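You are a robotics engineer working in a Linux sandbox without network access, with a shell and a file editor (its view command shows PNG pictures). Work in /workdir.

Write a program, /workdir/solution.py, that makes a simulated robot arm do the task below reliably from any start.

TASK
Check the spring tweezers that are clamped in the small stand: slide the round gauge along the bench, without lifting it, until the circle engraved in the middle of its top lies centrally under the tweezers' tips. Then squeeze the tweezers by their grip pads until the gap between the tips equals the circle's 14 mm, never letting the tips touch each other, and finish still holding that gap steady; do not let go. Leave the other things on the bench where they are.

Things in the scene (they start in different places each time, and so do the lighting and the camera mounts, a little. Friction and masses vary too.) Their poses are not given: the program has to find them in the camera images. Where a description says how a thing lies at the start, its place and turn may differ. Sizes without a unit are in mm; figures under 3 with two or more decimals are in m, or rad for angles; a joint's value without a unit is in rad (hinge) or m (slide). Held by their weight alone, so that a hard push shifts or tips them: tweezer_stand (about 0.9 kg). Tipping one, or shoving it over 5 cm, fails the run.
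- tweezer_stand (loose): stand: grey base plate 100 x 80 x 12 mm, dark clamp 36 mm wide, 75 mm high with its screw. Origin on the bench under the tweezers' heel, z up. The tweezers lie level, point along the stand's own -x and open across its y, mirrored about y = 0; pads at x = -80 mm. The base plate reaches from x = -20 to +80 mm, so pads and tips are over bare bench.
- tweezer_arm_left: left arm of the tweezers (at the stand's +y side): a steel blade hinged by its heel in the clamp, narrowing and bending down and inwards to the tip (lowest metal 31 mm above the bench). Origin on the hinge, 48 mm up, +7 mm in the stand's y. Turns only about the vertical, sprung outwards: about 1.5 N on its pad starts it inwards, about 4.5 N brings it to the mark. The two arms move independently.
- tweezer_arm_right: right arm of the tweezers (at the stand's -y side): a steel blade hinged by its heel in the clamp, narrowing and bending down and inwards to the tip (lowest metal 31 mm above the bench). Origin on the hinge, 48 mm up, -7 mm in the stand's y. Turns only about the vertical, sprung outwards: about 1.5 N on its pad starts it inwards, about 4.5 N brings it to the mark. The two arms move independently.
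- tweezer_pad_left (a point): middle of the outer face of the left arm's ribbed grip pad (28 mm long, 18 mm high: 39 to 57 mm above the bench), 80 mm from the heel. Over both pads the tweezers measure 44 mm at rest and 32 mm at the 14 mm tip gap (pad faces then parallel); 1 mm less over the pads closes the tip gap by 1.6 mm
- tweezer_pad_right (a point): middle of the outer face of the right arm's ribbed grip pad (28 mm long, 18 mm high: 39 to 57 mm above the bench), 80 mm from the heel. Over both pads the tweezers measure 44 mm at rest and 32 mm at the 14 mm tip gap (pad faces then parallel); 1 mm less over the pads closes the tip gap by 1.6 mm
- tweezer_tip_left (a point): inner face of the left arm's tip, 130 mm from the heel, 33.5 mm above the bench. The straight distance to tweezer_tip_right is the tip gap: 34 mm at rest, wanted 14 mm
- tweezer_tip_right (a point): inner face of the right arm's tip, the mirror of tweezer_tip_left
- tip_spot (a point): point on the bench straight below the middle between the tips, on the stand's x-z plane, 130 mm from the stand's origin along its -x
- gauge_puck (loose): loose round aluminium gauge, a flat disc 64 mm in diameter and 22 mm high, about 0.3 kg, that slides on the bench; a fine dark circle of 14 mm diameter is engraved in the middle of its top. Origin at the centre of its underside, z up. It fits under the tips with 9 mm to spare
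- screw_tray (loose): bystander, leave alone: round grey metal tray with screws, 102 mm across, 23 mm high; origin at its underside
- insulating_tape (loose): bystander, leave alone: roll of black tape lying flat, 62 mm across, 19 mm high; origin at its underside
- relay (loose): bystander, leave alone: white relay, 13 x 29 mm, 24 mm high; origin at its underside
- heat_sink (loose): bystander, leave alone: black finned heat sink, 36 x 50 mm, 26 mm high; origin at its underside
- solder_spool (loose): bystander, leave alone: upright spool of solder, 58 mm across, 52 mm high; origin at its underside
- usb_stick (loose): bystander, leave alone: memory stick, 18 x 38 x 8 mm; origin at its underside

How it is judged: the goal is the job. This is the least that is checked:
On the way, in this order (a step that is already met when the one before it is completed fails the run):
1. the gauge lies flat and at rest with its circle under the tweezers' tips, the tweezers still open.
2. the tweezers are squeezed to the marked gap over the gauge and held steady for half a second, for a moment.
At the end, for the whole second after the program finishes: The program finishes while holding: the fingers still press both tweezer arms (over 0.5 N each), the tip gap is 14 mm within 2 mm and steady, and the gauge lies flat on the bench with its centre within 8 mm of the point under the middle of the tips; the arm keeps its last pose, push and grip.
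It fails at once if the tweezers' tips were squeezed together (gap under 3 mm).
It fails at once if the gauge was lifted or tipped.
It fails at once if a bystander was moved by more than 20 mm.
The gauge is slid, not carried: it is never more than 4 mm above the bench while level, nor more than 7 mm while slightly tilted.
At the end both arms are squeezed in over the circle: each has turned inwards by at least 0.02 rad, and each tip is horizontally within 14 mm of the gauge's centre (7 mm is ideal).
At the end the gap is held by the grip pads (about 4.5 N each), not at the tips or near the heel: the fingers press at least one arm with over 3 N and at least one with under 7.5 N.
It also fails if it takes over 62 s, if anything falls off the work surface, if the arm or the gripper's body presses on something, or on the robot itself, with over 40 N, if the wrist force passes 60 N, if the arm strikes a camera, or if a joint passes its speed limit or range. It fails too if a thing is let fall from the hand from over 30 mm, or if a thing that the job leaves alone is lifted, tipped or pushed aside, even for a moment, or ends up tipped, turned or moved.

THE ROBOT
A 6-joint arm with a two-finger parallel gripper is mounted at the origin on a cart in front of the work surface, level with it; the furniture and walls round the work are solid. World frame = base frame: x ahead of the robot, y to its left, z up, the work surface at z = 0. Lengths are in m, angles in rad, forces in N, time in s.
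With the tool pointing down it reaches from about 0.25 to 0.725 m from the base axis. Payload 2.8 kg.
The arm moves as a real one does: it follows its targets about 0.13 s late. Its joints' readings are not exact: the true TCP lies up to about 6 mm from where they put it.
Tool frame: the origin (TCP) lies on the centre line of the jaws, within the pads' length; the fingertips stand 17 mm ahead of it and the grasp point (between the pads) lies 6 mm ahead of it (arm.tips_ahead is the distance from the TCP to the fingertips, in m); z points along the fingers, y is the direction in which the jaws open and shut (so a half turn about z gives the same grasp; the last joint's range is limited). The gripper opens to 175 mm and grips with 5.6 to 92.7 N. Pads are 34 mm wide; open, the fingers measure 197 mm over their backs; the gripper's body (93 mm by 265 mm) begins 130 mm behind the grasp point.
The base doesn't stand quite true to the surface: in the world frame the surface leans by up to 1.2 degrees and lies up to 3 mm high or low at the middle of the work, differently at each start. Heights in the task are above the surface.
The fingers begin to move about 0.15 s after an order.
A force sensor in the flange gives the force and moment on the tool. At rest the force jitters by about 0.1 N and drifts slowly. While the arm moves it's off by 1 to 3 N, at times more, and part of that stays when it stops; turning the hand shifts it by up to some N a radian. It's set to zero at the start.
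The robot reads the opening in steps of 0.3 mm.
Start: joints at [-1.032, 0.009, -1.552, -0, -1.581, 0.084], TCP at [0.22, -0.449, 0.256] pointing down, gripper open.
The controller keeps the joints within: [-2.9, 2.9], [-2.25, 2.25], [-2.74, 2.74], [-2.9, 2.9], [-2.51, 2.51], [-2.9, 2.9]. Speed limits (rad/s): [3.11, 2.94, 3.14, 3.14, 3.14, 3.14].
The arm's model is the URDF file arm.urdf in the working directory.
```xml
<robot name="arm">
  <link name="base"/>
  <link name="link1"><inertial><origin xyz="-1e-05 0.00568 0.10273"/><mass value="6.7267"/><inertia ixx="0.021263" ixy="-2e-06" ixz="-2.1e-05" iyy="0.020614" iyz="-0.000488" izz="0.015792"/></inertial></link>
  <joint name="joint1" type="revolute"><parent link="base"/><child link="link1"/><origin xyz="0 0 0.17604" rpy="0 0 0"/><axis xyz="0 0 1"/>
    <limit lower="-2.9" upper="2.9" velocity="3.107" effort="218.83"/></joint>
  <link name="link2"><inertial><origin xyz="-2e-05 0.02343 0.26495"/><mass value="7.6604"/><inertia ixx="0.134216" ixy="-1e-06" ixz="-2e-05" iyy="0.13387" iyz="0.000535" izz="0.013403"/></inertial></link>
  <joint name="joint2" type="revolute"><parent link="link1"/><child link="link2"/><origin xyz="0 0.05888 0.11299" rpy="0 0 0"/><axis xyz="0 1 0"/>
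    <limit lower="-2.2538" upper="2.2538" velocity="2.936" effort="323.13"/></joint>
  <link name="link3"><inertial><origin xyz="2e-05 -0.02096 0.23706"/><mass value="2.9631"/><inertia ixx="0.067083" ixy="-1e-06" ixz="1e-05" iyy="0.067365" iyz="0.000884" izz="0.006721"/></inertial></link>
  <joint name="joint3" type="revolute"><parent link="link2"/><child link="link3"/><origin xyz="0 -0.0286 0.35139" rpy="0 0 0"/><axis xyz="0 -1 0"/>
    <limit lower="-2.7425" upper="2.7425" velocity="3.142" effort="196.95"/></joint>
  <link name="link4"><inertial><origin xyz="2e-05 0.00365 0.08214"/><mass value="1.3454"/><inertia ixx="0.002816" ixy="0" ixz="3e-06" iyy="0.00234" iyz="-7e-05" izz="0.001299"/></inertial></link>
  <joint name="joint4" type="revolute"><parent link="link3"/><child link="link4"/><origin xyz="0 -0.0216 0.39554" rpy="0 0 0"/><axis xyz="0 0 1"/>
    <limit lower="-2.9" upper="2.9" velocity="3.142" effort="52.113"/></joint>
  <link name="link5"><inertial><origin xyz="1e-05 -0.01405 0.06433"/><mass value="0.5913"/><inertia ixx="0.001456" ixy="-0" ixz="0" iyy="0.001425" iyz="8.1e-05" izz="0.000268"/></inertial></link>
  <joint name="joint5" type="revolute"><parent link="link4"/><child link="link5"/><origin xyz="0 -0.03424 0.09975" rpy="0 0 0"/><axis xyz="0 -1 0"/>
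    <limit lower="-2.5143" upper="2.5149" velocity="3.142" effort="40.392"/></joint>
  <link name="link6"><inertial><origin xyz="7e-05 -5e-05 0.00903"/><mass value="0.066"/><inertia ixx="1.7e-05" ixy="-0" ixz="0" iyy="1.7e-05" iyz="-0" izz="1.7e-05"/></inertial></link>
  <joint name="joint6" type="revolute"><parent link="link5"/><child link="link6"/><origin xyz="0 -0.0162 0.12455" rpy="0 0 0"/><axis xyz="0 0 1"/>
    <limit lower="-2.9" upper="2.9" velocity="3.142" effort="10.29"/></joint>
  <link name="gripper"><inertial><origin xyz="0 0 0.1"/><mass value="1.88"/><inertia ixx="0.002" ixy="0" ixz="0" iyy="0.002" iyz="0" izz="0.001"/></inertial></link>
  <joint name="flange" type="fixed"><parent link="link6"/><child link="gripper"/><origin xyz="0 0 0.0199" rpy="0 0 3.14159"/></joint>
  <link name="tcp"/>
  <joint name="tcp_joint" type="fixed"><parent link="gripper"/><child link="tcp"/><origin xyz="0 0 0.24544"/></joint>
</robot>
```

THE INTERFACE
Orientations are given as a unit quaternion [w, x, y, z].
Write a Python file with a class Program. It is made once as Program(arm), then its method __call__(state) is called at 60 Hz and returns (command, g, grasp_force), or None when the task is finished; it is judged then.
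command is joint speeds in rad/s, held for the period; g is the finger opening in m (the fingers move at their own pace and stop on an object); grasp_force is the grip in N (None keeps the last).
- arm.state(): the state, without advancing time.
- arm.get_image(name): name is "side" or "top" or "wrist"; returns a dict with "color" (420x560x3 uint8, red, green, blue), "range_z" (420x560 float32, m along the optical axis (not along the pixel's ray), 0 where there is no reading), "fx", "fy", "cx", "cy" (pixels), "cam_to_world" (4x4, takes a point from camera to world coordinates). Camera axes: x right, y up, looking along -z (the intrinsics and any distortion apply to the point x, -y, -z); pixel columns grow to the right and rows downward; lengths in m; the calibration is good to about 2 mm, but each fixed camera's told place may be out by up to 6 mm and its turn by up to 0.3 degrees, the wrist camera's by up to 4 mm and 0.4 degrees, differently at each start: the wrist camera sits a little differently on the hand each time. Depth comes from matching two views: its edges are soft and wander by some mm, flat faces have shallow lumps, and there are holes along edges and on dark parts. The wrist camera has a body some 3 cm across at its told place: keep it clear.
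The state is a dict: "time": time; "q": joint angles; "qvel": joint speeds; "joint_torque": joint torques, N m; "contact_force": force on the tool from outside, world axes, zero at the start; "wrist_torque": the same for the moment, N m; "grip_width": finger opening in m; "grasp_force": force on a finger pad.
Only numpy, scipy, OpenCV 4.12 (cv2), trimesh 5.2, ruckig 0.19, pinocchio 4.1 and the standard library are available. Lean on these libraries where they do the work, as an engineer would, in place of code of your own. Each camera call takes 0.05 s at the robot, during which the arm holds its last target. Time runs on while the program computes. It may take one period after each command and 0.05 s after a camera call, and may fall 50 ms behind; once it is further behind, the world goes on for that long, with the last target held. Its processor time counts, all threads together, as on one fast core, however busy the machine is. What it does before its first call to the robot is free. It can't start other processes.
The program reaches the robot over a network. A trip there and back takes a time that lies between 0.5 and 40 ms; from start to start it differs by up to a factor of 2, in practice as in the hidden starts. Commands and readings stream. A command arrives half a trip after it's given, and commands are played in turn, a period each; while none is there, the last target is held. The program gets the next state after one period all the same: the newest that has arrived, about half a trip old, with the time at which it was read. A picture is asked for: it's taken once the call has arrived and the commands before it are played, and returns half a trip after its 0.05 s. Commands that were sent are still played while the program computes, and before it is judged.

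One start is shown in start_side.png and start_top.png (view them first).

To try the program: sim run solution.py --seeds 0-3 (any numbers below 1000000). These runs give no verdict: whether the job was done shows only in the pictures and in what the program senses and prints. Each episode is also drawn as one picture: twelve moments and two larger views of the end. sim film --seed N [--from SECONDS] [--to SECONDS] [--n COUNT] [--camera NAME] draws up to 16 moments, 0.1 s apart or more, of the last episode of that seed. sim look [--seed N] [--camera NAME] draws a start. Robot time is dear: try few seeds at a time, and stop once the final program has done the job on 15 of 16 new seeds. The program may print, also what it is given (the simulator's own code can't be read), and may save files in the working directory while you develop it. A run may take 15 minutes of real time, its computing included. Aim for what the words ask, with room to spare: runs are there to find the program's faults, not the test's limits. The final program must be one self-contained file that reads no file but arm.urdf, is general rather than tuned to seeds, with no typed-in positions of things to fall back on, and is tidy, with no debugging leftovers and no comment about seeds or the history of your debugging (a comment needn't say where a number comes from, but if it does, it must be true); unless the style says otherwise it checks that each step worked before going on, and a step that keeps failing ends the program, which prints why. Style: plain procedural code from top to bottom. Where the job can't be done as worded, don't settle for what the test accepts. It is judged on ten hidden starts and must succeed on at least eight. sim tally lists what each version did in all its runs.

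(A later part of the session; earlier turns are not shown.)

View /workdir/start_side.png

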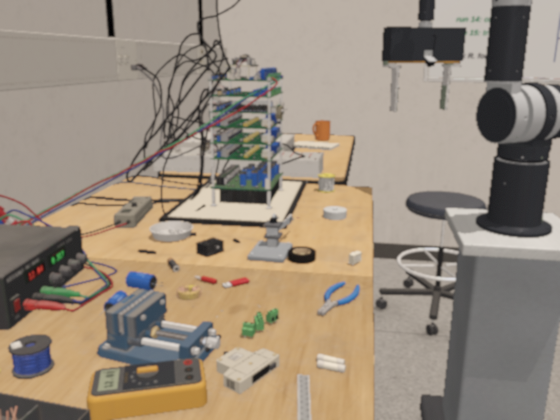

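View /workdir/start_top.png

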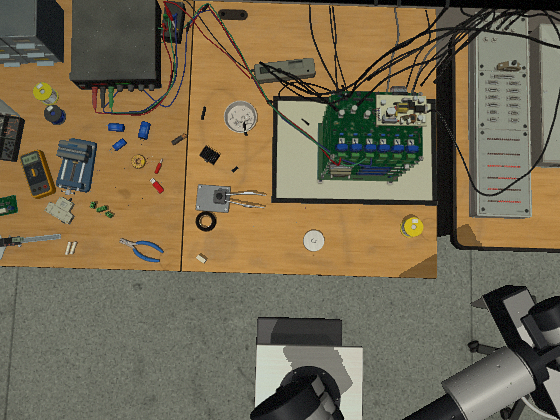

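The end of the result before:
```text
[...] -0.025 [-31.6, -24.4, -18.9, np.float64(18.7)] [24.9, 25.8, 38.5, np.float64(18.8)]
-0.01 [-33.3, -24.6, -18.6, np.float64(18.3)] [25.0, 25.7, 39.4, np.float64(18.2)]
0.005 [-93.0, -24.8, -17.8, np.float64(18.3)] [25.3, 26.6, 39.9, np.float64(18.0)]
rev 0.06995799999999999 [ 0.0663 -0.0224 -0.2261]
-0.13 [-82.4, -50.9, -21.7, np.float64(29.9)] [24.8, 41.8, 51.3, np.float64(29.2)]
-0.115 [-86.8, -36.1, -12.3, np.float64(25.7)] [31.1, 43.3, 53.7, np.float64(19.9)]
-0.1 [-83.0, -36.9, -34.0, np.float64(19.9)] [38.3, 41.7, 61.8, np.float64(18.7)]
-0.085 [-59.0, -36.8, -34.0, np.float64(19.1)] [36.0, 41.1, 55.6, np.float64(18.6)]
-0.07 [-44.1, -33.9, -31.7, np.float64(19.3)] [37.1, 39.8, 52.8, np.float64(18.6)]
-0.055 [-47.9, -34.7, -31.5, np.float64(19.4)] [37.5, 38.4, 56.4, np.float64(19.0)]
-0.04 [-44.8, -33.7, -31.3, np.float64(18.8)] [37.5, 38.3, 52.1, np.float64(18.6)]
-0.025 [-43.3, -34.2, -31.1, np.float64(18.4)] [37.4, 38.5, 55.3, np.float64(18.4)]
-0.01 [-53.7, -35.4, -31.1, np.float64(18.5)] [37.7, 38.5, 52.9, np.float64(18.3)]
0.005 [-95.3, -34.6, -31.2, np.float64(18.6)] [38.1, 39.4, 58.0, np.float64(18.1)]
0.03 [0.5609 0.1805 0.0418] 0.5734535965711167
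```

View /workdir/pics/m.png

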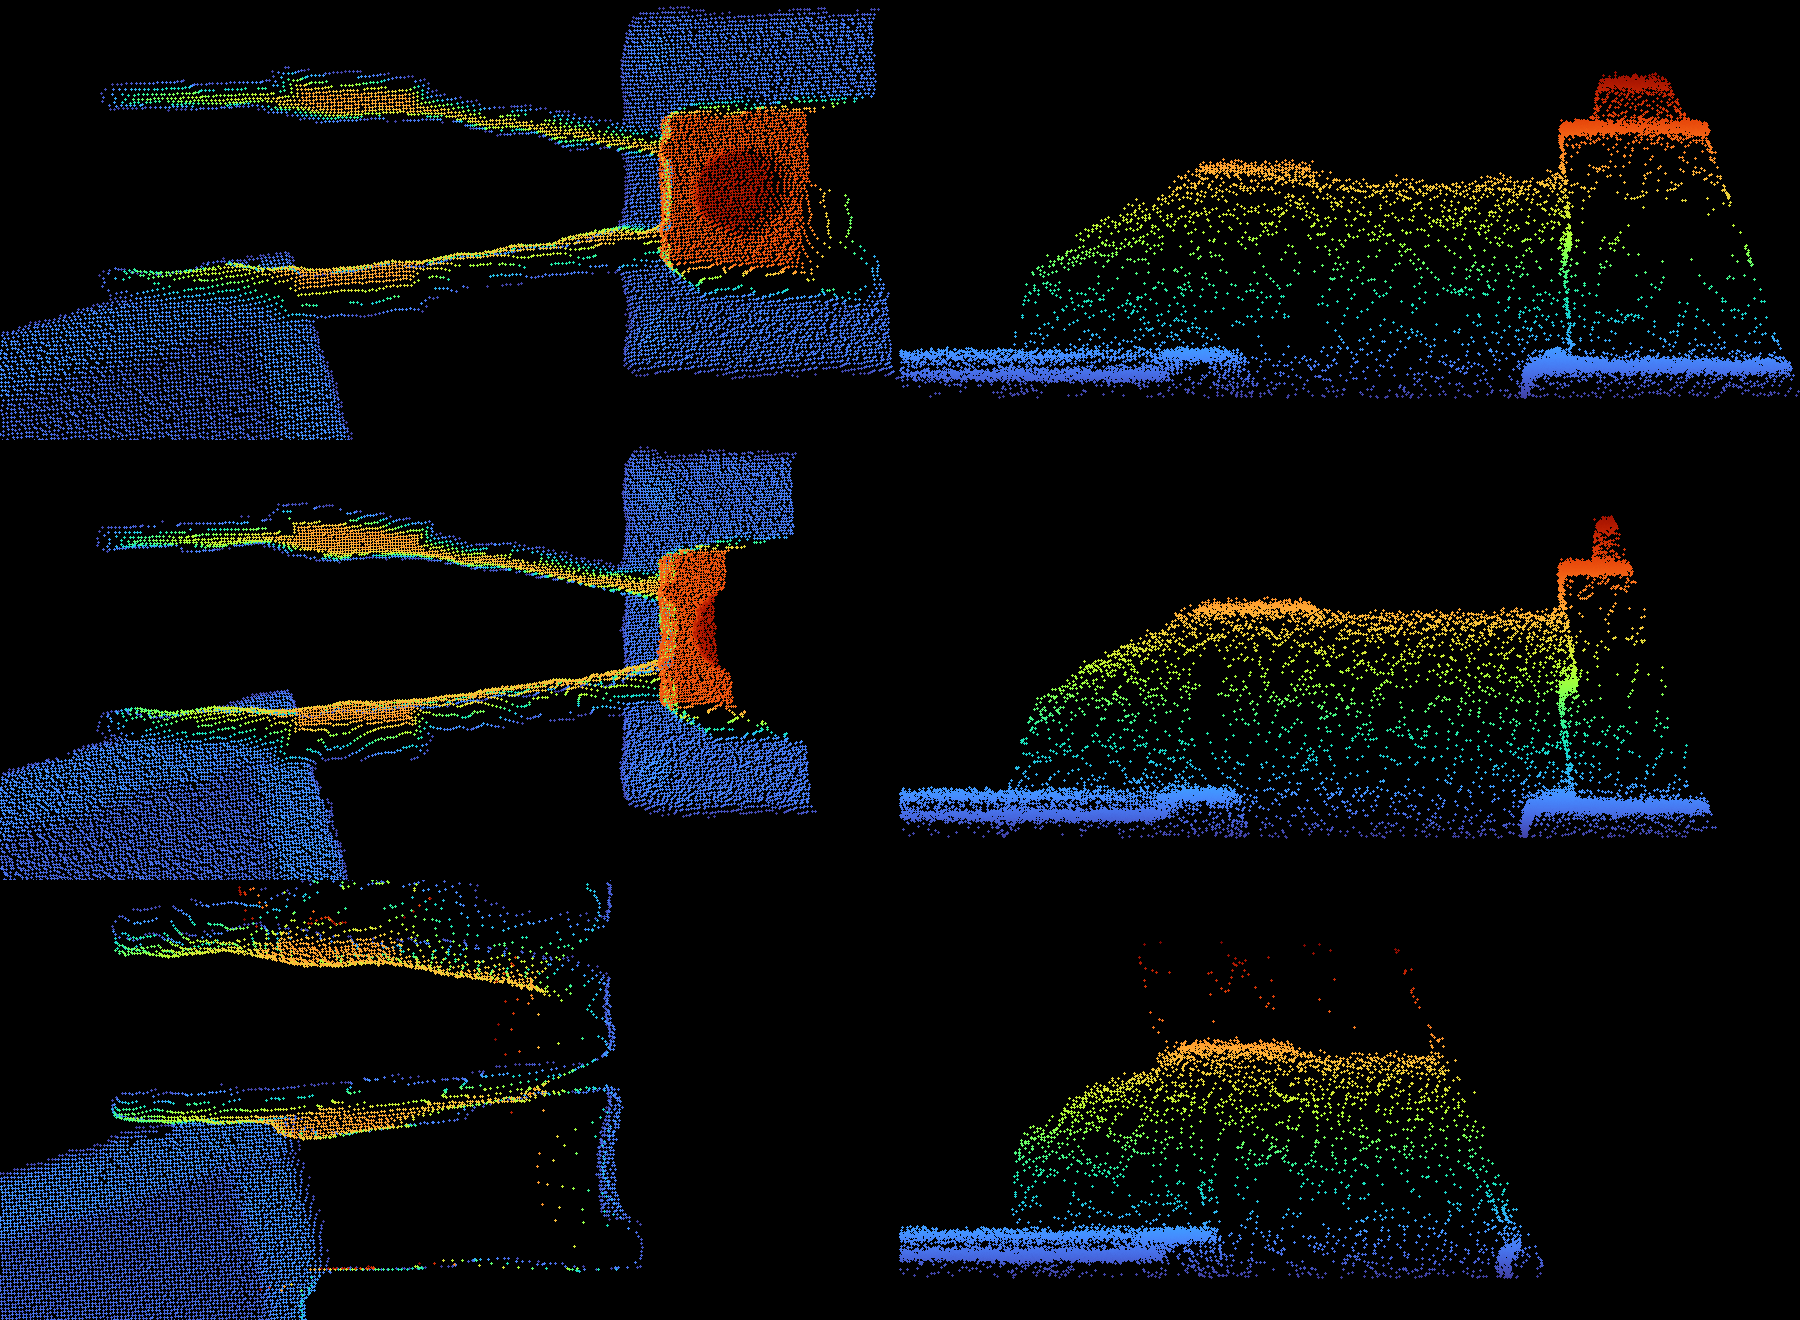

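```bash
cd /workdir; cat > solution.py <<'E'
"""Slide the gauge under the tweezers' tips, then squeeze the tweezers to 14 mm and hold.

Places are given in the bench frame: the world frame, tilted and lifted onto the measured
bench top. A hand pose is (x, y, height of the fingertips, yaw); the stand's is (x, y, yaw).
Steps that take time are generators yielding one command per period; job() lists them in order.
"""
from types import SimpleNamespace

import cv2
import numpy as np
import pinocchio as pin
from ruckig import InputParameter, Ruckig, Trajectory
from scipy import ndimage, sparse
from scipy.sparse.csgraph import dijkstra

cv2.setNumThreads(1)

DT = 1 / 60
MODEL = pin.buildModelFromUrdf("arm.urdf")
DATA = MODEL.createData()
TCP = MODEL.getFrameId("tcp")

GAUGE_RADIUS, GAUGE_HEIGHT, CIRCLE_RADIUS = 0.032, 0.022, 0.007
TIP_X, PAD_X = -0.130, -0.080       # along the stand's x
PADS_AT_REST, PADS_AT_MARK = 0.044, 0.032
# One blade at rest in the stand's frame: x, |y|, lower edge, upper edge.
BLADE = np.array([[-0.130, 0.018, 0.031, 0.036], [-0.094, 0.020, 0.039, 0.057],
                  [-0.066, 0.018, 0.039, 0.057], [-0.025, 0.0105, 0.042, 0.054]])

LOOK_HEIGHT = 0.135                 # fingertip heights
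CLEAR_HEIGHT = 0.095
SLIDE_HEIGHT = 0.008
SQUEEZE_HEIGHT = 0.034
GAUGE_AHEAD = 0.009                 # the gauge is held this far towards the pads' front edge
BENCH_PRESS = 6.0                   # N, keeps the gauge on the bench while it slides
YAW_LEVER = 0.12                    # m of path that one radian of yaw counts as

MAP_ORIGIN, MAP_SIZE = np.array([0.1, -0.7]), np.array([0.8, 1.4])
FINE, COARSE = 0.001, 0.004         # map cells


class Failed(Exception):
    """A step can't be completed; the message says why."""


# ---------------------------------------------------------------- geometry

def rot(angle):
    return np.array([[np.cos(angle), -np.sin(angle)], [np.sin(angle), np.cos(angle)]])


def on_axis(stand, x):
    """The point at x on the stand's centre line."""
    return stand[:2] + rot(stand[2]) @ [x, 0]


def wrist_yaw(yaw, xy):
    """The same yaw, on the turn that keeps the last joint nearest its middle at xy."""
    azimuth = np.arctan2(xy[1], xy[0])
    return azimuth + (yaw - azimuth + np.pi) % (2 * np.pi) - np.pi


def grid(origin, size, cell):
    shape = np.rint(np.broadcast_to(size, 2) / cell).astype(int) + 1
    return np.moveaxis(np.indices(shape), 0, -1) * cell + origin


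def tcp_in_world(q):
    pin.framesForwardKinematics(MODEL, DATA, q)
    return DATA.oMf[TCP].copy()


def hand_pose(r, q):
    tcp = r.bench.actInv(tcp_in_world(q))
    tips = tcp.act(np.array([0, 0, r.arm.tips_ahead]))
    return np.r_[tips, wrist_yaw(np.arctan2(tcp.rotation[1, 0], tcp.rotation[0, 0]), tips)]


def joints_for(r, pose):
    """Joint angles near the present ones that put the hand at pose, square to the bench."""
    goal = r.bench * pin.SE3(pin.rpy.rpyToMatrix(np.pi, 0, pose[3]),
                             pose[:3] + [0, 0, r.arm.tips_ahead])
    q = r.q
    for _ in range(30):
        error = pin.log6(tcp_in_world(q).actInv(goal)).vector
        if np.abs(error).max() < 1e-6 and np.all(np.abs(q) < MODEL.upperPositionLimit - 0.02):
            return q
        jacobian = pin.computeFrameJacobian(MODEL, DATA, q, TCP)
        q = q + np.linalg.solve(jacobian.T @ jacobian + 1e-6 * np.eye(6), jacobian.T @ error)
    raise Failed(f"the hand pose {pose.round(3)} is out of reach")


# ---------------------------------------------------------------- motion

def tick(r, q):
    """Spend one period moving the joint targets to q."""
    speed = (q - r.q) / DT
    speed /= max(1.0, np.max(np.abs(speed) / (0.8 * MODEL.velocityLimit)))
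    r.q = r.q + speed * DT
    r.state = yield speed, r.opening, r.grip


def wait(r, seconds):
    """Hold still; returns the mean wrist force of the last tenth of a second."""
    forces = []
    for _ in range(round(seconds / DT)):
        yield from tick(r, r.q)
        forces.append(r.state["contact_force"])
    return np.mean(forces[-6:], axis=0)


def timed(path, speed):
    """Poses along a path, one per period, from rest to rest."""
    path = np.array(path)
    steps = np.linalg.norm(np.diff(path, axis=0) * [1, 1, 1, YAW_LEVER], axis=1)
    along = np.r_[0, np.cumsum(steps + 1e-9)]
    request, profile = InputParameter(1), Trajectory(1)
    request.current_position, request.target_position = [0.0], [along[-1]]
    request.max_velocity, request.max_acceleration, request.max_jerk = [speed], [0.8], [5.0]
    Ruckig(1).calculate(request, profile)
    times = np.minimum(np.arange(DT, profile.duration + 1.5 * DT, DT), profile.duration)
    reached = [profile.at_time(t)[0][0] for t in times]
    return np.column_stack([np.interp(reached, along, column) for column in path.T])


def follow(r, path, speed):
    for pose in timed(path, speed):
        r.pose = pose
        yield from tick(r, joints_for(r, pose))


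def travel(r, goal):
    """Move above the things on the bench, swerving towards the base round anything tall."""
    share = np.linspace(0, 1, 80)[:, None]
    for swerve in np.arange(0, 0.4, 0.03):
        path = r.pose + share * (goal - r.pose)
        path[:, :2] *= 1 - swerve * np.sin(np.pi * share)
        room = body_room(r, path[:, :2], path[:, 3])
        if room.min() >= min(0.02, room[0], room[-1]) - 0.004:
            yield from follow(r, path, 0.25)
            return
    raise Failed("something tall stands in the hand's way")


def rise(r, height):
    yield from follow(r, [r.pose, np.r_[r.pose[:2], height, r.pose[3]]], 0.15)


def lower(r, height, speed, limit):
    """Go straight down; stops and returns True if the fingers meet more than limit newtons."""
    rest = yield from wait(r, 0.3)
    poses = list(timed([r.pose, np.r_[r.pose[:2], height, r.pose[3]]], speed))
    for pose in poses + poses[-1:] * 10:
        if r.state["contact_force"][2] - rest[2] > limit:
            return True
        r.pose = pose
        yield from tick(r, joints_for(r, pose))
    return False


def move_fingers(r, opening, speed):
    count = int(abs(opening - r.opening) / (speed * DT)) + 2
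    for r.opening in np.linspace(r.opening, opening, count):
        yield from tick(r, r.q)
    return (yield from wait(r, 0.5))


# ---------------------------------------------------------------- pictures

def take_picture(r, camera):
    """A picture with its points in the camera's frame; depth holes take their nearest reading."""
    image = r.arm.get_image(camera)
    seen = image["range_z"] > 0
    depth = fill_in(image["range_z"], ~seen)
    row, column = np.indices(depth.shape)
    lens = np.array([[image["fx"], 0, image["cx"]], [0, image["fy"], image["cy"]], [0, 0, 1]])
    points = np.dstack([column * depth, row * depth, depth]) @ np.linalg.inv(lens).T
    place = pin.SE3(np.asarray(image["cam_to_world"]) @ np.diag([1.0, -1, -1, 1]))
    if camera == "wrist":
        place.translation -= tcp_in_world(r.state["q"]).rotation @ r.camera_error
    return SimpleNamespace(points=points, seen=seen, lens=lens, place=place,
                           grey=cv2.cvtColor(image["color"], cv2.COLOR_RGB2GRAY))


def look(r):
    yield from wait(r, 0.35)
    return take_picture(r, "wrist")


def fill_in(values, missing):
    nearest = ndimage.distance_transform_edt(missing, return_distances=False, return_indices=True)
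    return values[tuple(nearest)]


def points_in(frame, picture):
    camera = frame.actInv(picture.place)
    return picture.points @ camera.rotation.T + camera.translation


def pixels_of(r, picture, xy, height):
    camera = r.bench.actInv(picture.place)
    matrix = picture.lens @ camera.rotation.T
    rays = (xy - camera.translation[:2]) @ matrix[:, :2].T
    rays += np.multiply.outer(height - camera.translation[2], matrix[:, 2])
    return np.float32(rays[..., :2] / rays[..., 2:])


def sample(r, picture, values, xy, height):
    """The per-pixel values that the picture shows at a grid of places; 1 outside its frame."""
    return cv2.remap(np.float32(values), pixels_of(r, picture, xy, height), None,
                     cv2.INTER_LINEAR, borderValue=1.0)


def fit_bench(pictures):
    """The frame of the near-level plane that most points within reach lie on."""
    points = np.vstack([points_in(pin.SE3.Identity(), p)[p.seen] for p in pictures])
    reach = np.hypot(points[:, 0], points[:, 1])
    points = points[(np.abs(points[:, 2]) < 0.035) & (reach > 0.3) & (reach < 0.85)]
    random = np.random.default_rng(0)
    points = random.choice(points, 3000)
    terms, z = np.c_[points[:, :2], np.ones(len(points))], points[:, 2]
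    triples = random.integers(len(points), size=(300, 3))
    planes = (np.linalg.pinv(terms[triples]) @ z[triples, None])[..., 0]
    plane = planes[np.argmax(np.sum(np.abs(planes @ terms.T - z) < 0.002, axis=1))]
    for _ in range(3):
        near = np.abs(terms @ plane - z) < 0.003
        plane = np.linalg.lstsq(terms[near], z[near], rcond=None)[0]
    return pin.SE3(pin.exp3(np.array([plane[1], -plane[0], 0])), np.array([0, 0, plane[2]]))


def best_match(heights, places, shape, window):
    """(rms misfit, place) where a height map looks most like a shape, within the arm's reach."""
    misfit = (cv2.filter2D(heights ** 2, -1, np.float32(window))
              - 2 * cv2.filter2D(heights, -1, np.float32(window * shape))
              + np.sum(window * shape ** 2)) / window.sum()
    misfit[np.abs(np.hypot(places[..., 0], places[..., 1]) - 0.54) > 0.29] = np.inf
    best = np.unravel_index(misfit.argmin(), misfit.shape)
    return np.sqrt(abs(misfit[best])), places[best]


def read_top_picture(picture):
    """Rough places of gauge and stand, the worse of their misfits, and the distance to tall things."""
    points = points_in(pin.SE3.Identity(), picture)[picture.seen]
    points[:, 2] = points_in(fit_bench([picture]), picture)[picture.seen][:, 2]
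    places = grid(MAP_ORIGIN, MAP_SIZE, COARSE)
    heights = np.full(places.shape[:2], -np.inf)
    cells = np.rint((points[:, :2] - MAP_ORIGIN) / COARSE).astype(int)
    inside = np.all((cells >= 0) & (cells < heights.shape), axis=1)
    np.maximum.at(heights, tuple(cells[inside].T), points[inside, 2])
    tall = heights > 0.125
    heights = np.float32(np.clip(fill_in(heights, np.isinf(heights)), -0.01, 0.1))

    patch = grid(-0.14, 0.28, COARSE)
    radius = np.linalg.norm(patch, axis=-1)
    gauge_misfit, gauge = best_match(heights, places, GAUGE_HEIGHT * (radius < GAUGE_RADIUS),
                                     radius < GAUGE_RADIUS + 0.014)
    matches = []
    for yaw in np.radians(np.arange(0, 360, 6)):
        x, y = np.moveaxis(patch @ rot(yaw), -1, 0)
        y = np.abs(y)
        shape = 0.012 * ((np.abs(x - 0.03) < 0.05) & (y < 0.04))
        shape[(x < 0) & (x > -0.12) & (np.abs(y - np.interp(x, *BLADE.T[:2])) < 0.005)] = 0.025
        shape[(np.abs(x - 0.004) < 0.017) & (y < 0.018)] = 0.066
        window = (x > TIP_X) & (x < 0.09) & (y < np.where(x < -0.03, 0.03, 0.048))
        matches.append((*best_match(heights, places, ndimage.gaussian_filter(shape, 1), window), yaw))
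    stand_misfit, origin, yaw = min(matches, key=lambda match: match[0])
    return gauge, np.r_[origin, wrist_yaw(yaw, origin)], max(gauge_misfit, stand_misfit), tall


def measure_camera_error(r, picture):
    """How far the wrist camera misplaces the open fingers, across the tool's axis."""
    x, y, z = points_in(tcp_in_world(r.state["q"]), picture)[picture.seen].T
    outwards = np.abs(y) - r.state["grip_width"] / 2
    finger = (np.abs(z + 0.02) < 0.025) & (np.abs(x) < 0.028) & (np.abs(outwards) < 0.02)
    faces = [y[finger & (np.abs(x) < 0.01) & (side * y > 0)] for side in (-1, 1)]
    if min(map(len, faces)) < 30:
        return None
    sideways = np.mean([np.median(face) for face in faces])
    outwards = np.abs(y - sideways) - r.state["grip_width"] / 2
    fronts = x[finger & (outwards > 0.003) & (outwards < 0.009)]
    return np.array([np.median(fronts) - 0.017, sideways, 0]) if len(fronts) > 30 else None


def measure_gauge(r, picture):
    """The centre of the engraved circle near the gauge's last known place, or None."""
    cell = 0.0004
    places = grid(r.gauge - 0.04, 0.08, cell)
    grey = np.log(sample(r, picture, picture.grey, places, GAUGE_HEIGHT) + 10)
    lines = np.minimum(cv2.morphologyEx(grey, cv2.MORPH_BLACKHAT, np.ones((9, 9))), 0.2)
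    off_ring = np.linalg.norm(grid(-0.01, 0.02, cell), axis=-1) - CIRCLE_RADIUS
    ring, band = np.exp(-(off_ring / 0.0006) ** 2), np.abs(off_ring) < 0.003
    score = cv2.filter2D(lines, -1, ring / ring.sum() - band / band.sum())
    heights = sample(r, picture, points_in(r.bench, picture)[..., 2], places, GAUGE_HEIGHT)
    score[cv2.blur(np.float32(heights > GAUGE_HEIGHT - 0.006), (75, 75)) < 0.9] = 0
    best = np.unravel_index(score.argmax(), score.shape)
    return places[best] if score[best] > 0.03 else None


def measure_stand(r, picture):
    """The stand's pose from the upper edges of the open tweezers, or None."""
    points = points_in(r.bench, picture)[picture.seen]
    points = points[(points[:, 2] > 0.046) & (points[:, 2] < 0.061)]
    stand = r.stand.copy()
    for band in (0.022, 0.012, 0.006, 0.006):
        x, y = ((points[:, :2] - stand[:2]) @ rot(stand[2])).T
        on_blade = np.abs(np.abs(y) - np.interp(x, *BLADE.T[:2])) < band
        middles = []
        for station in np.arange(-0.098, -0.02, 0.004):
            across = np.sort(y[on_blade & (np.abs(x - station) < 0.002)])
            if len(across) > 3 and np.diff(across).max() > 0.012:
                right, left = np.split(across, [np.diff(across).argmax() + 1])
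                middles.append((station, (np.median(left) + np.median(right)) / 2))
        on_pad = on_blade & (np.abs(x - PAD_X) < 0.014 + band)
        if len(middles) < 8 or on_pad.sum() < 40:
            return None
        on_pad &= points[:, 2] > np.percentile(points[on_pad, 2], 80) - 0.0012
        slope, offset = np.polyfit(*np.transpose(middles), 1)
        shift = np.mean(np.percentile(x[on_pad], [15, 85])) - PAD_X
        stand += np.r_[rot(stand[2]) @ [shift, offset + slope * shift], np.arctan(slope)]
    return stand


def observe(r, measure, picture, name):
    """Take a measurement from the picture, looking again if the thing doesn't show in it."""
    for _ in range(3):
        found = measure(r, picture)
        if found is not None:
            return found
        picture = yield from look(r)
    raise Failed(f"the wrist camera can't make out {name}")


# ---------------------------------------------------------------- room to move

def distance_map(blocked, cell):
    return (cv2.distanceTransform(np.uint8(~blocked), cv2.DIST_L2, cv2.DIST_MASK_PRECISE) - 0.5) * cell


def nearest_thing(distances, cell, xy, yaw, spots):
    """The least mapped distance over spots that are fixed in a frame at xy, turned by yaw."""
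    least = np.inf
    x, y = np.moveaxis((xy - MAP_ORIGIN) / cell + 0.5, -1, 0)
    cos, sin = np.cos(yaw) / cell, np.sin(yaw) / cell
    for ahead, aside in spots:
        row = np.clip(np.int32(x + (cos * ahead - sin * aside)), 0, distances.shape[0] - 1)
        column = np.clip(np.int32(y + (sin * ahead + cos * aside)), 0, distances.shape[1] - 1)
        least = np.minimum(least, distances[row, column])
    return least


def body_room(r, xy, yaw):
    """Room between tall things and the gripper's body and camera, less a safety margin."""
    spots = [(x, y) for x in (-0.03, 0.03) for y in np.linspace(-0.116, 0.116, 5)] + [(0.066, 0.022)]
    return nearest_thing(r.tall_map, COARSE, xy, yaw, spots) - 0.048


def gauge_room(r, xy):
    return nearest_thing(r.gauge_map, FINE, xy, 0.0, [(0, 0)]) - GAUGE_RADIUS - 0.001


def finger_room(r, xy, yaw):
    """Room round the fingers while they hold the gauge at xy."""
    spots = [(x - GAUGE_AHEAD, side * (GAUGE_RADIUS + 0.007))
             for x in np.linspace(-0.013, 0.013, 4) for side in (-1, 1)]
    return nearest_thing(r.finger_map, FINE, xy, yaw, spots) - 0.009


def sliding_room(r, xy, yaw):
    """The least room of gauge, fingers and body; negative if the arm can't take the pose."""
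    hand = xy - rot(yaw) @ [GAUGE_AHEAD, 0]
    in_reach = ((np.abs(yaw - np.arctan2(hand[..., 1], hand[..., 0])) < 2.75)
                & (np.linalg.norm(hand, axis=-1) < 0.75))
    room = np.min([gauge_room(r, xy), finger_room(r, xy, yaw), body_room(r, hand, yaw)], axis=0)
    return np.where(in_reach, room, -1.0)


def map_obstacles(r, pictures, level):
    """Cells that no picture shows as bench that is clear above level, gauge and blades aside."""
    corner = np.minimum(r.gauge, r.stand[:2]) - 0.18
    first = np.maximum(np.rint((corner - MAP_ORIGIN) / FINE), 0).astype(int)
    count = ((np.abs(r.gauge - r.stand[:2]) + 0.36) / FINE).astype(int)
    blocked = np.ones(np.rint(MAP_SIZE / FINE).astype(int), bool)
    region = blocked[first[0]:first[0] + count[0], first[1]:first[1] + count[1]]
    places = grid(MAP_ORIGIN + first * FINE, (np.array(region.shape) - 1) * FINE, FINE)

    rim = np.array([r.gauge + rot(a) @ [GAUGE_RADIUS, 0] for a in np.arange(0, 6.3, 0.2)])
    prisms = [(rim, 0.0, GAUGE_HEIGHT)]
    for side in (-1, 1):
        line = r.stand[:2] + BLADE[:, :2] * [1, side] @ rot(r.stand[2]).T
        prisms += [(line[i:i + 2], *BLADE[i:i + 2, 2:].T) for i in range(len(BLADE) - 1)]
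    for picture in pictures:
        known = np.zeros(picture.seen.shape, np.uint8)
        for outline, bottom, top in prisms:
            corners = np.vstack([pixels_of(r, picture, outline, z) for z in (bottom, top)])
            cv2.fillConvexPoly(known, cv2.convexHull(np.int32(np.rint(corners))), 1)
        known = cv2.dilate(known, cv2.getStructuringElement(cv2.MORPH_ELLIPSE, (15, 15))) > 0
        heights = np.float32(points_in(r.bench, picture)[..., 2])
        heights = cv2.medianBlur(fill_in(heights, known & (heights < 0.065)), 3)
        heights = sample(r, picture, heights, places, level)
        region &= (heights > level) | (heights < -0.01)
    return blocked


def map_bench(r, pictures):
    """Distances to what the gauge must not touch, and to what the fingers must not."""
    blocked = map_obstacles(r, pictures, 0.006)
    r.gauge_map = distance_map(blocked, FINE)
    half = BLADE[:, :2] + [-0.002, 0.004]
    outline = r.stand[:2] + np.vstack([half, half[::-1] * [1, -1]]) @ rot(r.stand[2]).T
    cells = np.int32(np.rint((outline - MAP_ORIGIN) / FINE))
    r.finger_map = distance_map(cv2.fillPoly(np.uint8(blocked), [cells[:, ::-1].copy()], 1) > 0, FINE)


def plan_slide(r):
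    """A path of (gauge x, gauge y, hand yaw) to the tip spot that keeps away from everything."""
    spot = on_axis(r.stand, TIP_X)
    yaws = r.stand[2] + np.radians(np.arange(-120, 121, 8))
    facing = np.abs(yaws - r.stand[2]) < 0.8
    near = grid(spot - 0.006, 0.012, 0.0005).reshape(-1, 2)
    miss = np.linalg.norm(near - spot, axis=1)
    miss[np.max([sliding_room(r, near, yaw) for yaw in yaws[facing]], axis=0) <= 0] = np.inf
    if miss.min() > 0.006:
        raise Failed("something that must stay put lies where the gauge has to go")
    goal = near[miss.argmin()]

    goal_cell = np.ceil((goal - np.minimum(goal, r.gauge) + 0.1) / COARSE).astype(int)
    places = grid(goal - goal_cell * COARSE, np.abs(goal - r.gauge) + 0.2, COARSE)
    start_cell = np.rint((r.gauge - places[0, 0]) / COARSE).astype(int)
    room = np.dstack([sliding_room(r, places, yaw) for yaw in yaws])
    cells = np.argwhere(room > 0)
    node = np.full(np.add(room.shape, 1), -1)       # the spare layer closes both ends of each axis
    node[tuple(cells.T)] = np.arange(len(cells))
    toll = 1 + (0.015 / (room[room > 0] + 0.002)) ** 2
    edges = []
    for step in ((1, 0, 0), (0, 1, 0), (1, 1, 0), (1, -1, 0), (0, 0, 1)):
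        other = node[tuple((cells + step).T)]
        one = np.flatnonzero(other >= 0)
        length = np.linalg.norm(np.multiply(step, [1, 1, 2]))
        edges.append((length * (toll[one] + toll[other[one]]), one, other[one]))
    cost, one, other = map(np.concatenate, zip(*edges))
    graph = sparse.csr_matrix((cost, (one, other)), shape=(len(cells), len(cells)))

    roomy = np.array([finger_room(r, r.gauge, yaw) > 0.004 for yaw in yaws])
    starts = node[tuple(start_cell)][:-1][roomy]
    ends = node[tuple(goal_cell)][:-1][facing]
    starts, ends = starts[starts >= 0], ends[ends >= 0]
    for end in ends[np.argsort(toll[ends])]:
        total, towards_end = dijkstra(graph, directed=False, indices=end, return_predecessors=True)
        if np.isfinite(total[starts]).any():
            break
    else:
        raise Failed("there is no free way along the bench from the gauge to the tips")
    route = [starts[np.argmin(total[starts] + 20 * toll[starts])]]
    while route[-1] != end:
        route.append(towards_end[route[-1]])
    row, column, turn = cells[route].T
    path = np.c_[places[row, column], yaws[turn]]
    path[0, :2] = r.gauge
    return ndimage.gaussian_filter1d(np.pad(path, ((6, 6), (0, 0)), "edge"), 1.5, axis=0, mode="nearest")


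# ---------------------------------------------------------------- the steps

def find_things(r):
    """Find gauge, stand and tall things roughly, from above."""
    for _ in range(3):
        r.gauge, r.stand, misfit, tall = read_top_picture(take_picture(r, "top"))
        if misfit < 0.011:
            break
    else:
        raise Failed("the top camera doesn't show both the gauge and the stand")
    places, hand = grid(MAP_ORIGIN, MAP_SIZE, COARSE), r.pose[:2]
    on_arm = np.clip(places @ hand / (hand @ hand), 0, 1)[..., None] * hand
    r.tall_map = distance_map(tall & (np.linalg.norm(places - on_arm, axis=-1) > 0.22), COARSE)


def survey(r):
    """Look closely along the way from the gauge to the tips, and map it."""
    spot = on_axis(r.stand, TIP_X)
    pictures = []
    for place in np.linspace(r.gauge, spot, int(np.linalg.norm(spot - r.gauge) / 0.17) + 2):
        xy = place - rot(r.stand[2]) @ [0.025, 0]
        while body_room(r, xy, r.stand[2]) < 0.01:
            xy = xy * 0.99
        yield from travel(r, np.r_[xy, LOOK_HEIGHT, r.stand[2]])
        pictures.append((yield from look(r)))
    r.camera_error = yield from observe(r, measure_camera_error, pictures[-1], "the fingers")
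    for picture in pictures:
        picture.place.translation -= tcp_in_world(r.q).rotation @ r.camera_error
    r.bench = fit_bench(pictures)
    r.pose = hand_pose(r, r.q)
    for q in np.linspace(r.q, joints_for(r, r.pose), 15):
        yield from tick(r, q)
    r.gauge = yield from observe(r, measure_gauge, pictures[0], "the gauge's circle")
    r.stand = yield from observe(r, measure_stand, pictures[-1], "the tweezers")
    map_bench(r, pictures)


def take_gauge(r, yaw):
    """Straddle the gauge, feel for the bench, and grip the gauge's sides just above it."""
    r.opening, r.grip = 2 * GAUGE_RADIUS + 0.011, 25.0
    yield from travel(r, np.r_[r.gauge - rot(yaw) @ [GAUGE_AHEAD, 0], CLEAR_HEIGHT, yaw])
    for _ in range(2):
        r.gauge = yield from observe(r, measure_gauge, (yield from look(r)), "the gauge's circle")
        above = np.r_[r.gauge - rot(yaw) @ [GAUGE_AHEAD, 0], GAUGE_HEIGHT + 0.012, yaw]
        yield from follow(r, [r.pose, above], 0.15)
        if not (yield from lower(r, 0.007, 0.04, 8.0)) and (yield from lower(r, -0.008, 0.007, 4.0)):
            r.bench_felt = hand_pose(r, r.state["q"])[2]
            yield from rise(r, r.bench_felt + SLIDE_HEIGHT)
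            r.free_force = yield from wait(r, 0.4)
            yield from move_fingers(r, 2 * GAUGE_RADIUS - 0.01, 0.04)
            if abs(r.state["grip_width"] - 2 * GAUGE_RADIUS) < 0.002 and r.state["grasp_force"] > 5:
                return
            yield from move_fingers(r, 2 * GAUGE_RADIUS + 0.011, 0.1)
        yield from rise(r, CLEAR_HEIGHT)
    raise Failed("the fingers can't get hold of the gauge")


def slide(r, path, speed):
    """Take the held gauge along a path of (x, y, hand yaw), pressing it on the bench."""
    held_at = (r.gauge - r.pose[:2]) @ rot(r.pose[3])
    hand_path = [np.r_[[x, y] - rot(yaw) @ held_at, r.pose[2], yaw] for x, y, yaw in path]
    poses = list(timed([r.pose] + hand_path, speed))
    for pose in [r.pose] * 40 + poses:
        force = r.state["contact_force"] - r.free_force
        if np.linalg.norm(force) > 30:
            raise Failed("the gauge ran into something")
        height = r.pose[2] + 0.00015 * (force[2] - BENCH_PRESS) * DT
        r.pose = np.r_[pose[:2], height, pose[3]]
        yield from tick(r, joints_for(r, r.pose))
    r.gauge = path[-1][:2]


def measure_both(r):
    """Measure gauge and tweezers in one picture; returns the gauge's offset from the tip spot."""
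    picture = yield from look(r)
    r.gauge = yield from observe(r, measure_gauge, picture, "the gauge's circle")
    r.stand = yield from observe(r, measure_stand, picture, "the tweezers")
    return r.gauge - on_axis(r.stand, TIP_X)


def centre_gauge(r, planned_offset):
    for _ in range(4):
        error = (yield from measure_both(r)) - planned_offset
        if np.linalg.norm(error) < 0.0012:
            return
        yield from slide(r, [np.r_[r.gauge - error, r.pose[3]]], 0.01)
    raise Failed("the gauge won't settle under the tips")


def release_gauge(r):
    yield from move_fingers(r, 2 * GAUGE_RADIUS + 0.005, 0.04)
    if r.state["grasp_force"] > 2:
        raise Failed("the fingers don't come free of the gauge")
    yield from rise(r, CLEAR_HEIGHT)


def straddle_pads(r, planned_offset):
    """Bring the fingers down beside the pads, with the camera over the tips."""
    r.opening, r.grip = 0.11, 12.0
    pads = on_axis(r.stand, PAD_X)
    yield from travel(r, np.r_[pads, CLEAR_HEIGHT, wrist_yaw(r.stand[2] + np.pi, pads)])
    for _ in range(2):
        if np.linalg.norm((yield from measure_both(r)) - planned_offset) > 0.004:
            raise Failed("the gauge didn't stay under the tips")
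        pads = on_axis(r.stand, PAD_X)
        yield from move_fingers(r, PADS_AT_REST + 0.016, 0.1)
        yield from follow(r, [r.pose, np.r_[pads, 0.07, wrist_yaw(r.stand[2] + np.pi, pads)]], 0.1)
        if not (yield from lower(r, r.bench_felt + SQUEEZE_HEIGHT, 0.04, 7.0)):
            return
        yield from rise(r, CLEAR_HEIGHT)
        yield from move_fingers(r, 0.11, 0.1)
    raise Failed("the fingers can't get down beside the pads")


def squeeze(r):
    """Close on the pads until they measure what belongs to the 14 mm gap, and hold."""
    rest = yield from move_fingers(r, PADS_AT_REST + 0.006, 0.04)
    force = yield from move_fingers(r, PADS_AT_MARK, 0.012)
    print('sq', (force-rest)[:2] @ rot(r.pose[3]), r.state['grip_width'], r.state['grasp_force'])
    force = yield from wait(r, 1.0)
    print('sq', (force-rest)[:2] @ rot(r.pose[3]), r.state['grip_width'], r.state['grasp_force'])
    yield from look(r)


def job(arm, state):
    r = SimpleNamespace(arm=arm, state=state, q=np.array(state["q"]), opening=state["grip_width"],
                        grip=None, bench=pin.SE3.Identity(), camera_error=np.zeros(3))
    r.pose = hand_pose(r, r.q)
    try:
        find_things(r)
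        yield from survey(r)
        path = plan_slide(r)
        planned_offset = path[-1, :2] - on_axis(r.stand, TIP_X)
        yield from take_gauge(r, path[0, 2])
        yield from slide(r, path, 0.06)
        yield from centre_gauge(r, planned_offset)
        yield from release_gauge(r)
        yield from straddle_pads(r, planned_offset)
        yield from squeeze(r)
    except Failed as reason:
        print(f"Stopped: {reason}.")


class Program:
    def __init__(self, arm):
        self.arm, self.steps = arm, None

    def __call__(self, state):
        try:
            if self.steps is None:
                self.steps = job(self.arm, state)
                return next(self.steps)
            return self.steps.send(state)
        except StopIteration:
            return None
E
cat > hook.py <<'E'

import pickle,inspect
np.set_printoptions(precision=4,suppress=True,linewidth=160)
LOG={'ims':[],'ticks':[],'ev':[]};RR=[None];PH=['']
def _wrapg(n):
    f=globals()[n]
    def g(r,*a):
        old=PH[0];PH[0]=n;v=yield from f(r,*a);PH[0]=old
        print('%.1f'%r.state['time'],n,'' if v is None else v*1e3, 'felt %.4f w %.4f'%(r.bench_felt,r.state['grip_width']) if n=='take_gauge' else '');return v
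    globals()[n]=g
for n in 'survey take_gauge slide measure_both release_gauge straddle_pads squeeze'.split():_wrapg(n)
def _wrap(n):
    f=globals()[n]
    def g(r,*a):
        RR[0]=r;e=[n,{k:v for k,v in vars(r).items() if k not in('arm','gauge_map','finger_map')},a,None];LOG['ev'].append(e)
        v=e[3]=f(r,*a)
        if n=='plan_slide':
            p=v[0] if isinstance(v,tuple) else v
            print('plan',p[0],p[-1],'off',(p[-1,:2]-on_axis(r.stand,TIP_X))*1e3,'room %.4f'%min(sliding_room(r,x[:2],x[2]) for x in p),'cam',r.camera_error*1e3,getattr(r,'slide_height',''))
        elif n.startswith('measure') and v is None:print('MISS',n)
        return v
    globals()[n]=g
for n in 'find_things measure_gauge measure_stand measure_camera_error measure_tips map_bench plan_slide'.split():
    if n in globals():_wrap(n)
_tick=tick
def tick(r,q):
    yield from _tick(r,q);s=r.state
    LOG['ticks'].append((PH[0],s['time'],*r.pose,*s['contact_force'],s['grip_width'],s['grasp_force'],*getattr(r,'free_force',np.zeros(3))))
class _A:
    def __init__(s,a):s.a=a;s.tips_ahead=a.tips_ahead;s.state=a.state
    def get_image(s,n):
        i=s.a.get_image(n);LOG['ims'].append(i);return i
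_job=job
def job(arm,state):
    yield from _job(_A(arm),state)
    F=np.array([t[1:] for t in LOG['ticks'] if t[0]=='slide'])
    if len(F):f=(F[:,5:8]-F[:,10:13])[40:];print('slide fz',np.percentile(f[:,2],[0,5,50,100]).round(1),'fxy',np.linalg.norm(f[:,:2],axis=1).max().round(1))
    n='data/r_%d.pkl'%(abs(LOG['ims'][0]['cam_to_world'][0,3])*1e7%1e6);print(n);pickle.dump(LOG,open(n,'wb'))
E
cat solution.py hook.py > dev.py; sim run dev.py --seeds 0
```

```text
seed 0: ran (29.86 s, 0.48 s of it while the program computed)
  peaks (forces smoothed over 0.04 s; joint_speed as a share of its limit): {'wrist_N': 12.58, 'joint_speed': 0.67}
  printed:
    5.5 survey  
    plan [0.4832 0.0676 1.719 ] [0.506  0.1917 1.1605] off [0. 0.] room 0.0063 cam [-2.6217  1.2759  0.    ] 
    12.8 take_gauge  felt -0.0021 w 0.0631
    16.4 slide  
    16.8 measure_both [ 0.9064 -0.319 ] 
    18.7 release_gauge  
    21.1 measure_both [-0.8572  1.3791] 
    24.4 straddle_pads  
    sq [ 2.8528 -0.1369] 0.032085999999999996 4.451445043087006
    sq [ 2.7317 -0.1031] 0.032085999999999996 4.449409246444702
    28.5 squeeze  
    slide fz [-0.4 -0.3  6.3  9.1] fxy 5.7
    data/r_64860.pkl
seed 0 drawn, picture: /workdir/pics/film_4_0.png
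1 run
```

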